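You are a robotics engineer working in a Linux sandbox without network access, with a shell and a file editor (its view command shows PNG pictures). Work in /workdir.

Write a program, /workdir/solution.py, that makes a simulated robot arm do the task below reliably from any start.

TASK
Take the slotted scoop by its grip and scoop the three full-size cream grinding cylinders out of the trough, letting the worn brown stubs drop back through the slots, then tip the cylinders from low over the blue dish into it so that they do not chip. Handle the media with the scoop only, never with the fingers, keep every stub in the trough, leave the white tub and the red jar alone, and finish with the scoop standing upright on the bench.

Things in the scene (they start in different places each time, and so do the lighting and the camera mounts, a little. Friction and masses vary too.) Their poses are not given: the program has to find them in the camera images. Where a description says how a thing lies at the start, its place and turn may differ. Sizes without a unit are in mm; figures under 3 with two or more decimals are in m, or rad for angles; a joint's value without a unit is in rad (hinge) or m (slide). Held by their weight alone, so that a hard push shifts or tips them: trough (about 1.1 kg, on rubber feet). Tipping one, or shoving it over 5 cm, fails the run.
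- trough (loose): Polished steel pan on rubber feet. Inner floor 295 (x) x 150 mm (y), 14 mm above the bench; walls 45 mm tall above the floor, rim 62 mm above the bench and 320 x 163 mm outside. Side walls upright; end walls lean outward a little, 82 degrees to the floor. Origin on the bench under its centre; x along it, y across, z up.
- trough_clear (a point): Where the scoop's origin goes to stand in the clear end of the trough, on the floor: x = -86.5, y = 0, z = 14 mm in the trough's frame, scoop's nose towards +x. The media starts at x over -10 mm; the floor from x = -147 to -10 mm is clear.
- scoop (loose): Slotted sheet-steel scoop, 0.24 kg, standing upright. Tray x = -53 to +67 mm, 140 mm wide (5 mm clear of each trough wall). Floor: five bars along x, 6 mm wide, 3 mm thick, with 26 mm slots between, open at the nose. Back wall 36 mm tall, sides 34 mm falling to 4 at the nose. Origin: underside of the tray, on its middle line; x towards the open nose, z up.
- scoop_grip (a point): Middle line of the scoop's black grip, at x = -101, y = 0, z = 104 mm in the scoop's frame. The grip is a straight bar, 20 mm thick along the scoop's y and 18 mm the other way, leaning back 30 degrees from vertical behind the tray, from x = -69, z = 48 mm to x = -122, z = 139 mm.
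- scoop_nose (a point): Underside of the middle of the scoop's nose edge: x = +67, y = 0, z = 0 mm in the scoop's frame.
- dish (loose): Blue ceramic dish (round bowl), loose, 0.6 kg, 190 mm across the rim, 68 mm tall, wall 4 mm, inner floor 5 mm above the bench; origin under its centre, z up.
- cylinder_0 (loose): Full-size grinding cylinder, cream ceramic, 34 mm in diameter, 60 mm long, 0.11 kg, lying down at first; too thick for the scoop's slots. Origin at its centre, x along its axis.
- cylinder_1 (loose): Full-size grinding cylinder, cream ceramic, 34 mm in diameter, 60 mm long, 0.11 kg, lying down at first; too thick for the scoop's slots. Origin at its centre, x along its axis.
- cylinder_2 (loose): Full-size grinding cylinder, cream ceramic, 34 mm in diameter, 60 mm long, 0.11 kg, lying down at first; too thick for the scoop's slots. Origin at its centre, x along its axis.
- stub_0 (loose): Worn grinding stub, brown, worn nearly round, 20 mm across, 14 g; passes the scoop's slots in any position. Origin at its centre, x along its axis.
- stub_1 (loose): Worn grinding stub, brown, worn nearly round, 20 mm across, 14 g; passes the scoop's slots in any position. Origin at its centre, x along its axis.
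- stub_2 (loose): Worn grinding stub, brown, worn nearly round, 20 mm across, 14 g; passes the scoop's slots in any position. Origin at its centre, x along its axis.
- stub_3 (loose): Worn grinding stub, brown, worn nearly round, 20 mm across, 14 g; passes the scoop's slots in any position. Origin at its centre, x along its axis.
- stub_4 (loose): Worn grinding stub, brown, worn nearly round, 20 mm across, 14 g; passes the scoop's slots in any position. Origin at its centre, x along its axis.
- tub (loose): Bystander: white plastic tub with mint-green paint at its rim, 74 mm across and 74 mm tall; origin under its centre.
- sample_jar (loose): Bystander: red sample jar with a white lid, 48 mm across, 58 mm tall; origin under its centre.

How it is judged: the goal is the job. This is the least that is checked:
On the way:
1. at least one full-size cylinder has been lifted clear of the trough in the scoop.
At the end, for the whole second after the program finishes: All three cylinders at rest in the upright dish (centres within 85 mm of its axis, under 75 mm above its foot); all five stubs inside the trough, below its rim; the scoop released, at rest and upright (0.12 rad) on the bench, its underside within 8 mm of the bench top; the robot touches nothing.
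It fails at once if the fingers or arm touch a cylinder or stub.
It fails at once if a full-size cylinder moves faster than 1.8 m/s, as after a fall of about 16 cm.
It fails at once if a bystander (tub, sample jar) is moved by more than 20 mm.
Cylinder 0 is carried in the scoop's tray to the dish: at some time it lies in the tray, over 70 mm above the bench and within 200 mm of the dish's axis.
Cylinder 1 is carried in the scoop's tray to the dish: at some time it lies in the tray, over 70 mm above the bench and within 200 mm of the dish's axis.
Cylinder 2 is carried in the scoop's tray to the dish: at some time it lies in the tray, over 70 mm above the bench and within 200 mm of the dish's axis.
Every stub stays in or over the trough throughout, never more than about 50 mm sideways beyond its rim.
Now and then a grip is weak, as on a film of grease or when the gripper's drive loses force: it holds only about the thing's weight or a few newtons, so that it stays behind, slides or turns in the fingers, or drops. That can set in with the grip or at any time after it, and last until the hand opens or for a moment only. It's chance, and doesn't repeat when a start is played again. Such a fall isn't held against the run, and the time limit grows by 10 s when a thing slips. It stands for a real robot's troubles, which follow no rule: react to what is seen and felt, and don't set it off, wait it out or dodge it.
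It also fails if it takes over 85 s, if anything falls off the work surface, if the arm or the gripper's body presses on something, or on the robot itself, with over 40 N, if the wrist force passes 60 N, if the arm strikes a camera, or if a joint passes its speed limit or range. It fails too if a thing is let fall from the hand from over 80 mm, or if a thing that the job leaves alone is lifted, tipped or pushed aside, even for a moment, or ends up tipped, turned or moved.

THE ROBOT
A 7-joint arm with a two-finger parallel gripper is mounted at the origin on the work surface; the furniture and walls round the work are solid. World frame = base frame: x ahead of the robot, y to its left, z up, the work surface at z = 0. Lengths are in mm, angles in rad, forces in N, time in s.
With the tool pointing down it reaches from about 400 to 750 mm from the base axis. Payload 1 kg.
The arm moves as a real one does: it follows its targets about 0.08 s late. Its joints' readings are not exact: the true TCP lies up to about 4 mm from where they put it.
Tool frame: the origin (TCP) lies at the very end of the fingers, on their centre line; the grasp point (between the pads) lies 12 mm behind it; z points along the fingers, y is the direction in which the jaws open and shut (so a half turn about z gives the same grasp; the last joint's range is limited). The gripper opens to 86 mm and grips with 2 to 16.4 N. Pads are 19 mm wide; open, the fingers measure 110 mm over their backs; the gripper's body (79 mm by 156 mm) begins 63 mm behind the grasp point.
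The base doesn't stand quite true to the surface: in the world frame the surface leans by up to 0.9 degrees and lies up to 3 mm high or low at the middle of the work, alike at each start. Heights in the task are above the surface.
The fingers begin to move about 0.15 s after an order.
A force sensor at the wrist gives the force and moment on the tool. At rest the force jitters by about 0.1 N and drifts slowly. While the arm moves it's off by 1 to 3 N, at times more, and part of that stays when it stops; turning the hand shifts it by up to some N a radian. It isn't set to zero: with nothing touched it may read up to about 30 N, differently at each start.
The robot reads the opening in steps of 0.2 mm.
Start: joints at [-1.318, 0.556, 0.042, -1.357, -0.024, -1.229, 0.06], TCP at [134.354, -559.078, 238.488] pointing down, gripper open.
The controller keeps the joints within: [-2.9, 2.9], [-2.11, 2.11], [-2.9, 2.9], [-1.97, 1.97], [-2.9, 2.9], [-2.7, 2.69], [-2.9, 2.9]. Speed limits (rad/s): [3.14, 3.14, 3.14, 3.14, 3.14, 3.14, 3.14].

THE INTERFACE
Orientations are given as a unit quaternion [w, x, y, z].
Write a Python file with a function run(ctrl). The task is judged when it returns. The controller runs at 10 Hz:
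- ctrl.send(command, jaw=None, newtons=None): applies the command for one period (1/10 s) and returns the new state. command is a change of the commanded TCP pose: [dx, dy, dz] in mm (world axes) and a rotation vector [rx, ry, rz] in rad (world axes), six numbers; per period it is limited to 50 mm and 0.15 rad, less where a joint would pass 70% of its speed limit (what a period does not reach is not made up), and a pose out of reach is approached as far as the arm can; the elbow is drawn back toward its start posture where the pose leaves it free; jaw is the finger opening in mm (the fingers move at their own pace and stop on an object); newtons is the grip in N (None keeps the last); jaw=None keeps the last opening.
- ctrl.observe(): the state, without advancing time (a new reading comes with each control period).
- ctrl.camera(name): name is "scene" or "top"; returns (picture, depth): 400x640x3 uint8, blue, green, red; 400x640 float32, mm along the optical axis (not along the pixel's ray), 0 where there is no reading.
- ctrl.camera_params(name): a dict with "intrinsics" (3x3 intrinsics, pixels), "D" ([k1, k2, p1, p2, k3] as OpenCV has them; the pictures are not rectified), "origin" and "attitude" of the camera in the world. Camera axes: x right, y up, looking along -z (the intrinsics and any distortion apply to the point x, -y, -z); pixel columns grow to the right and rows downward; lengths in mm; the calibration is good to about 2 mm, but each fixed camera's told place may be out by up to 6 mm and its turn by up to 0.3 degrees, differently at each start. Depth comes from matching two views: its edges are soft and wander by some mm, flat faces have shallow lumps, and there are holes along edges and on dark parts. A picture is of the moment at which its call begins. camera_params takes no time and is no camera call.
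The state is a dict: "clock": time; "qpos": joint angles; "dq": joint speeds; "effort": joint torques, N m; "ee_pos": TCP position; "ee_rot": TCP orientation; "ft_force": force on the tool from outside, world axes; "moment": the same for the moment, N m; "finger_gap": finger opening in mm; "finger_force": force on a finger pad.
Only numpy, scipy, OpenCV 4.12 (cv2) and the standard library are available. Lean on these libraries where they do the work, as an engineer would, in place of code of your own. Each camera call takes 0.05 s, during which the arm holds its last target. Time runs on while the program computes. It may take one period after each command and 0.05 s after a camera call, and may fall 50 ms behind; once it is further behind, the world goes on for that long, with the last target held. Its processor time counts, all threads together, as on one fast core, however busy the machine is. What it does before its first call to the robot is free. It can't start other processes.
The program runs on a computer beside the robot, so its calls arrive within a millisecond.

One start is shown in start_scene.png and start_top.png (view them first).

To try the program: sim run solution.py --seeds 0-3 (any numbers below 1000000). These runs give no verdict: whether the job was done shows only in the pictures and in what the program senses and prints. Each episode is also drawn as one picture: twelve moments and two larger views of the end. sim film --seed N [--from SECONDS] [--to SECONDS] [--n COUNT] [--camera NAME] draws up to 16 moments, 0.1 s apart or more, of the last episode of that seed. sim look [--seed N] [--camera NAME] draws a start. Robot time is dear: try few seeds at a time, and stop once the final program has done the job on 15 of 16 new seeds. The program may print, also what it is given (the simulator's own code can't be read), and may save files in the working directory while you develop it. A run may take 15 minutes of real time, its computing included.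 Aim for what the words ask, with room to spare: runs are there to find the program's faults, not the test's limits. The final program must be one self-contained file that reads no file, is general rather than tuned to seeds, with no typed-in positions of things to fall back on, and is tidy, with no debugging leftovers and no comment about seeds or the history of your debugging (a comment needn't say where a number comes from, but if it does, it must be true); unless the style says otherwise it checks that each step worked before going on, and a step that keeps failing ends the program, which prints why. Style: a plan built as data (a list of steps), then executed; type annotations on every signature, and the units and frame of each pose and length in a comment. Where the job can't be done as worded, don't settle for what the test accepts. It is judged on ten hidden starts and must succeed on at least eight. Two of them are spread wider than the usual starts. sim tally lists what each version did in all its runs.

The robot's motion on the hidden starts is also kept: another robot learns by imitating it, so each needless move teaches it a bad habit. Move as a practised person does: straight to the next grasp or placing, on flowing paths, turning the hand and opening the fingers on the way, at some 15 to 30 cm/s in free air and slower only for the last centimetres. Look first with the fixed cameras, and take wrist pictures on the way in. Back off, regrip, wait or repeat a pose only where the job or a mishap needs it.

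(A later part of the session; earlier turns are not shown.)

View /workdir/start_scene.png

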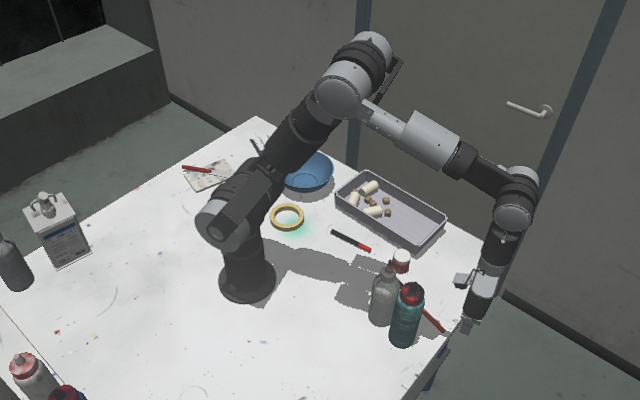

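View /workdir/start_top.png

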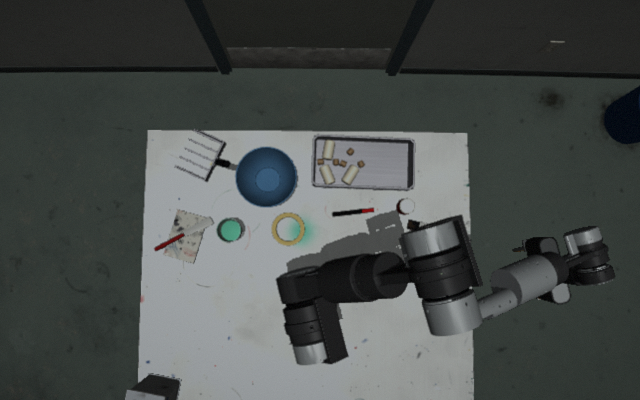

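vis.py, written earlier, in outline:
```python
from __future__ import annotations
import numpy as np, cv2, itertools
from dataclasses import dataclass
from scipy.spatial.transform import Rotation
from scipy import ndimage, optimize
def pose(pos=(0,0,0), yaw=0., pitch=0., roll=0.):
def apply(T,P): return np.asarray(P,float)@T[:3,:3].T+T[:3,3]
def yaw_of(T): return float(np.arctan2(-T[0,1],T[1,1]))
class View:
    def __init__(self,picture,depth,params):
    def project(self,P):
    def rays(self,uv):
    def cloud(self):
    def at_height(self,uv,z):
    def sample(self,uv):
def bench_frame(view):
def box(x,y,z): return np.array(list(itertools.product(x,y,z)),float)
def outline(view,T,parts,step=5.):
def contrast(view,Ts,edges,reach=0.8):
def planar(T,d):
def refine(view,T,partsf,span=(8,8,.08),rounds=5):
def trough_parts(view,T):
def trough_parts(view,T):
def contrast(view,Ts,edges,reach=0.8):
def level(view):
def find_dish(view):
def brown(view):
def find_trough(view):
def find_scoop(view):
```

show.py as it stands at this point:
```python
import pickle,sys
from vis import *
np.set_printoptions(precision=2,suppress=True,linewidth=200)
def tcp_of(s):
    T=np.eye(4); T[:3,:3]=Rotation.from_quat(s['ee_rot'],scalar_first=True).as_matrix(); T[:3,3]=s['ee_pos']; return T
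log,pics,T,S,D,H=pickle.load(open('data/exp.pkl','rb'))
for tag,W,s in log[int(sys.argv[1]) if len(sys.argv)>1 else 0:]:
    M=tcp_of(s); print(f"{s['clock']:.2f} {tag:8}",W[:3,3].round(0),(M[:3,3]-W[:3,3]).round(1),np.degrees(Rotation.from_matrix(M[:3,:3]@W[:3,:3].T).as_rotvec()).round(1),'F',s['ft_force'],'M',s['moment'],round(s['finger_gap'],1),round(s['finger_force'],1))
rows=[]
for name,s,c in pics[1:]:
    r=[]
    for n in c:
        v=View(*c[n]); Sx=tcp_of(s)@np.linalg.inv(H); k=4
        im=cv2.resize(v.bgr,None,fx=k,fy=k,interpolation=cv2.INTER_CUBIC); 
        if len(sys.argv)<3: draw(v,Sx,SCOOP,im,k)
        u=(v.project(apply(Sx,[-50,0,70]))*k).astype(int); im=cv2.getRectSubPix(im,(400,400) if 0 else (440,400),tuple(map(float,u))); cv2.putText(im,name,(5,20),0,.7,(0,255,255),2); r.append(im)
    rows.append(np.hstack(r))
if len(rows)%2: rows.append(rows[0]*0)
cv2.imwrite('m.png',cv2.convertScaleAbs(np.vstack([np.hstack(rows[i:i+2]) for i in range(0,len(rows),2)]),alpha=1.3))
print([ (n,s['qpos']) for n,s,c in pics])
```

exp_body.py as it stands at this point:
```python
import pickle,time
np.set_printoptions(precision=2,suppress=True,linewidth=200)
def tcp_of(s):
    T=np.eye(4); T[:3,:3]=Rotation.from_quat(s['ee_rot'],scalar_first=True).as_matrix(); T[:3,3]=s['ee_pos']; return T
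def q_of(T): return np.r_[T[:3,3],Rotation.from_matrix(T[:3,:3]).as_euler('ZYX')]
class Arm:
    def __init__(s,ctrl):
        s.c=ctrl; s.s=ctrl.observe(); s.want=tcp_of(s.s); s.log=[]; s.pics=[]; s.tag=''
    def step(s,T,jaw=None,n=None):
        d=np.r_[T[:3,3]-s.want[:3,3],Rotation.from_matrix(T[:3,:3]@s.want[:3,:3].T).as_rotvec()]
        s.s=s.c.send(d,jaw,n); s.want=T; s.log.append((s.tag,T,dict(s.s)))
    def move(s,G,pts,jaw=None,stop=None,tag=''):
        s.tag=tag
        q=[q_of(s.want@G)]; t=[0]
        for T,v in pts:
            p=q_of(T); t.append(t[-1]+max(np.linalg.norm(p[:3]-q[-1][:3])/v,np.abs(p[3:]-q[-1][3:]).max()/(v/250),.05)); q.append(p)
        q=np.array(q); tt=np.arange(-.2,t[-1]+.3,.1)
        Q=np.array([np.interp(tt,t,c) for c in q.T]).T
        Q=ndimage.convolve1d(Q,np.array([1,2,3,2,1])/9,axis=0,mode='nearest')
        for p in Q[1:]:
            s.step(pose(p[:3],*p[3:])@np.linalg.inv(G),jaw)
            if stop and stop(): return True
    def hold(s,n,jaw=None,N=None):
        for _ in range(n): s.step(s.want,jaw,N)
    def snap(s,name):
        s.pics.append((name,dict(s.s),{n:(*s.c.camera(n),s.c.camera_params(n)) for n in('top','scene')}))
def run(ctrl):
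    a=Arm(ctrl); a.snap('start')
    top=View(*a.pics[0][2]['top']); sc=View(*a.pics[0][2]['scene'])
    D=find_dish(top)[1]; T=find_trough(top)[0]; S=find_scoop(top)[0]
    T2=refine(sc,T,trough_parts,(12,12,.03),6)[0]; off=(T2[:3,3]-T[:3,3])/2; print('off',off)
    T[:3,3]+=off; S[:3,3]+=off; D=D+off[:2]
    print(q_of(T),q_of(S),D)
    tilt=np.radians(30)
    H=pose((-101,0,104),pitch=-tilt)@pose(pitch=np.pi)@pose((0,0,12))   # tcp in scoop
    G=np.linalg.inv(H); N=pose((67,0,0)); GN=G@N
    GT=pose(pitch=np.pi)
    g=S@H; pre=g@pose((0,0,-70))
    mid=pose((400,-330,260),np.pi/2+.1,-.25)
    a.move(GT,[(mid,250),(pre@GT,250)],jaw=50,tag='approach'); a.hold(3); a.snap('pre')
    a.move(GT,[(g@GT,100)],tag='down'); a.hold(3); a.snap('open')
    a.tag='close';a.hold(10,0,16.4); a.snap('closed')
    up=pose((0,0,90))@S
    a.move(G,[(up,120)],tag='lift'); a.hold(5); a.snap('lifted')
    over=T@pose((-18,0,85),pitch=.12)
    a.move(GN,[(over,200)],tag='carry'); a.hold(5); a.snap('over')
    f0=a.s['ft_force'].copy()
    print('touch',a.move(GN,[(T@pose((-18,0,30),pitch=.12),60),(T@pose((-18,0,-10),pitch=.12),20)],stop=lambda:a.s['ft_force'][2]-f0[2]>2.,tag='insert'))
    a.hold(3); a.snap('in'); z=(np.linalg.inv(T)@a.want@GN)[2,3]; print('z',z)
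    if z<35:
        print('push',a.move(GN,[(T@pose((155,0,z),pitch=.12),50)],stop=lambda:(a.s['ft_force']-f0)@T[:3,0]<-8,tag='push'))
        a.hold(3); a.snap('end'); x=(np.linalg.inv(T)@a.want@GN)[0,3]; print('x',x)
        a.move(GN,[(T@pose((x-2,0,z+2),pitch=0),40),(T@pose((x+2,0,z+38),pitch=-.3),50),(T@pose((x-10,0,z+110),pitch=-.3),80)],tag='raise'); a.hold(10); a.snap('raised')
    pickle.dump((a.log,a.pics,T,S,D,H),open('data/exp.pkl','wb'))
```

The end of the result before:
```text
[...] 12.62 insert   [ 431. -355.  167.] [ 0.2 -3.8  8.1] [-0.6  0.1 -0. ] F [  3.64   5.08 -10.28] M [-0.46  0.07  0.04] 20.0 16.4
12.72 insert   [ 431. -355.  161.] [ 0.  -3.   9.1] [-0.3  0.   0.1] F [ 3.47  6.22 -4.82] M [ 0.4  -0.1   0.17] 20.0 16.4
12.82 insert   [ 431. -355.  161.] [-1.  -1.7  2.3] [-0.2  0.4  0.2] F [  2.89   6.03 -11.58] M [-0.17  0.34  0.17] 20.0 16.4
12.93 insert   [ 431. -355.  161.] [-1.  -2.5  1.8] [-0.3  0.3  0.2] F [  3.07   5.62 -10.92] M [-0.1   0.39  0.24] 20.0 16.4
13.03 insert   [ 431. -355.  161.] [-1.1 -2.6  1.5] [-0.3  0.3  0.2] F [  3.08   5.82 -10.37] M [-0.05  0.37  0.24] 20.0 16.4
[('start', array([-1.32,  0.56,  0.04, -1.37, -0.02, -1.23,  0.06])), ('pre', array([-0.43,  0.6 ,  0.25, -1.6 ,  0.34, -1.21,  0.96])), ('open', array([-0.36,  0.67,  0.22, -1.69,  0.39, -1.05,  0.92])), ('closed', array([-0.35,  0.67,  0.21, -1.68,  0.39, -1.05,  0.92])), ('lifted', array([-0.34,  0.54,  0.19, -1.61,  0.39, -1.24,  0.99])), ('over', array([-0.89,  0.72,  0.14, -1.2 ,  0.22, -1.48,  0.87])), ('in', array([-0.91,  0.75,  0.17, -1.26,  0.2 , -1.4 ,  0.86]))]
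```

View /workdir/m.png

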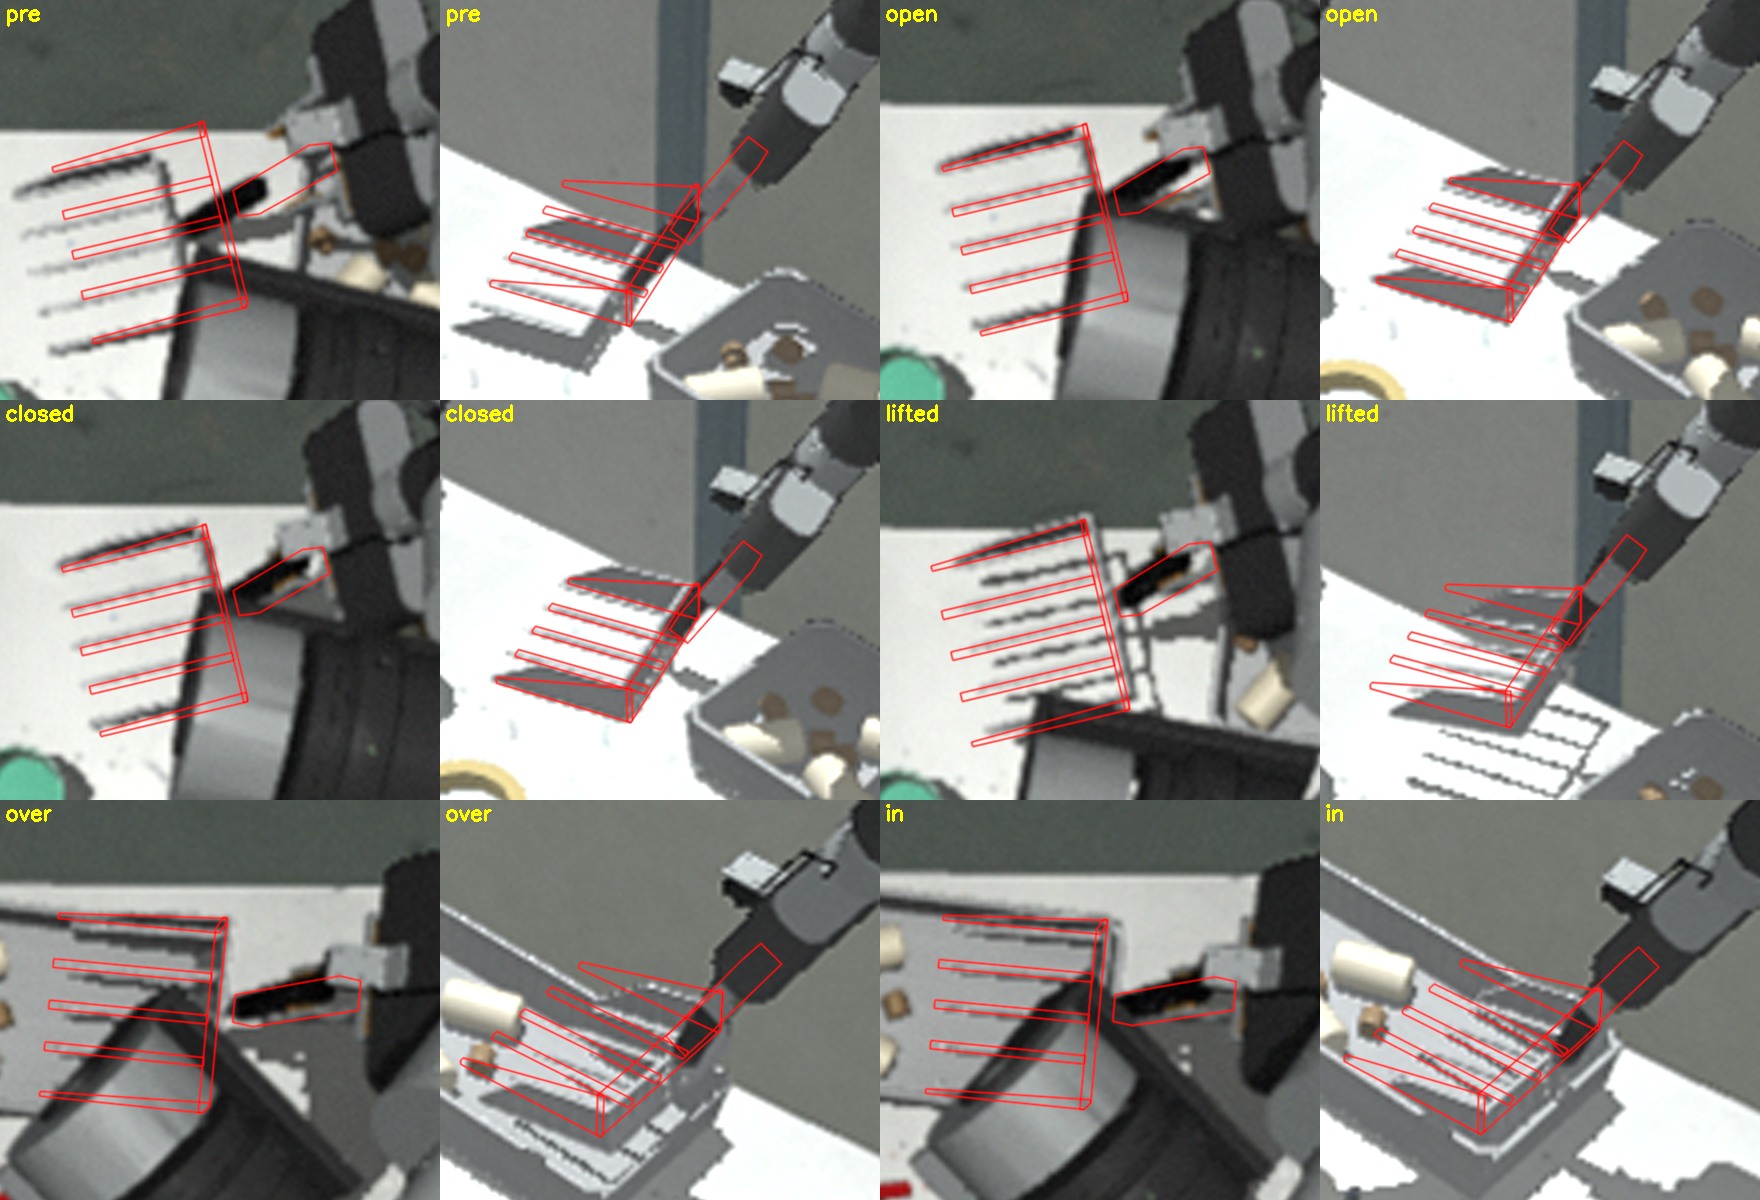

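```bash
cd /workdir; cat > t2.py <<'E'
import pickle
from vis import *
from show import tcp_of
E
python3 - <<'E'
import pickle,sys
sys.path.insert(0,'/workdir')
from vis import *
def tcp_of(s):
    T=np.eye(4); T[:3,:3]=Rotation.from_quat(s['ee_rot'],scalar_first=True).as_matrix(); T[:3,3]=s['ee_pos']; return T
log,pics,T,S,D,H=pickle.load(open('data/exp.pkl','rb'))
for name,s,c in pics[2:]:
    v=View(*c['scene']); S0=tcp_of(s)@np.linalg.inv(H); P=pose((-101,0,104)); r=[]
    for p in np.radians(np.arange(-5,30,1)):
        X,sc=refine(v,S0@P@pose(pitch=p)@np.linalg.inv(P),lambda v,T:SCOOP[1:],(8,8,.01),3); r.append((sc,np.degrees(p),(X-S0@P@pose(pitch=p)@np.linalg.inv(P))[:2,3].round(1).tolist()))
    print(name,max(r))
c=pics[1][2]; cv2.imwrite('m.png',cv2.convertScaleAbs(np.hstack([cv2.resize(c['top'][0][100:190,310:410],None,fx=8,fy=8,interpolation=cv2.INTER_CUBIC),cv2.resize(c['scene'][0][80:170,320:420],None,fx=8,fy=8,interpolation=cv2.INTER_CUBIC)]),alpha=1.8))
E
python3 - <<'E'
s=open('exp_body.py').read()
s=s.replace("H=pose((-101,0,104),pitch=-tilt)@pose(pitch=np.pi)@pose((0,0,12))","H=pose((-101,0,104),pitch=-tilt)@pose(pitch=np.pi)@pose((0,0,12+14),yaw=np.pi/2)")
s=s.replace("GT=pose(pitch=np.pi)","GT=pose(yaw=-np.pi/2)@pose(pitch=np.pi)").replace("pre=g@pose((0,0,-70))","pre=g@pose((0,0,-85))")
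s=s.replace("mid=pose((400,-330,260),np.pi/2+.1,-.25)","mid=pose((400,-330,260),np.pi/2-.3,-.25)")
open('exp_body.py','w').write(s)
E
cat vis.py exp_body.py > exp.py; sim run exp.py --seeds 0
```

View /workdir/m.png

```text
open (np.float64(0.3100975726543931), np.float64(0.0), [-5.0, 1.0])
closed (np.float64(0.31304373880994046), np.float64(0.0), [-2.0, 0.0])
lifted (np.float64(0.21572296845146025), np.float64(6.000000000000001), [-7.0, -2.0])
over (np.float64(0.1393483267352766), np.float64(5.0), [0.0, -7.0])
in (np.float64(0.21375486775825459), np.float64(1.0), [-4.0, -13.0])
seed 0: ran (26.97 s, 0.68 s of it while the program computed)
  peaks (forces smoothed over 0.04 s; joint_speed as a share of its limit): {'wrist_N': 11.56, 'joint_speed': 0.69}
  printed:
    off [-2.72  0.28  0.  ]
    [ 450.84 -188.97    0.      1.45    0.      0.  ] [459.15 111.62   0.     1.81   0.     0.  ] [480.17 442.89]
    touch True
    z 18.333333333333357
    push True
    x 153.44444444444437
seed 0 drawn, picture: /workdir/pics/film_10_0.png
1 run
```

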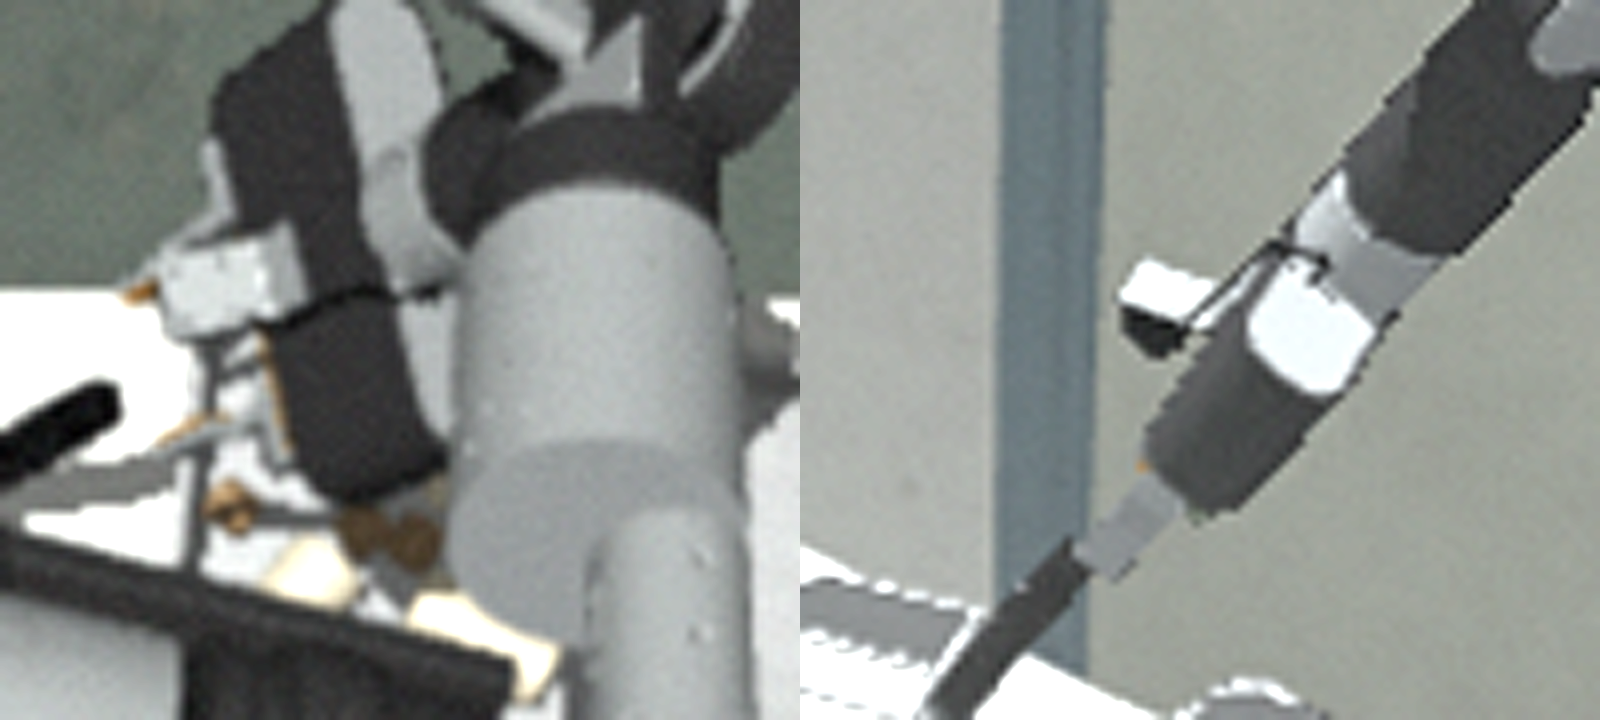

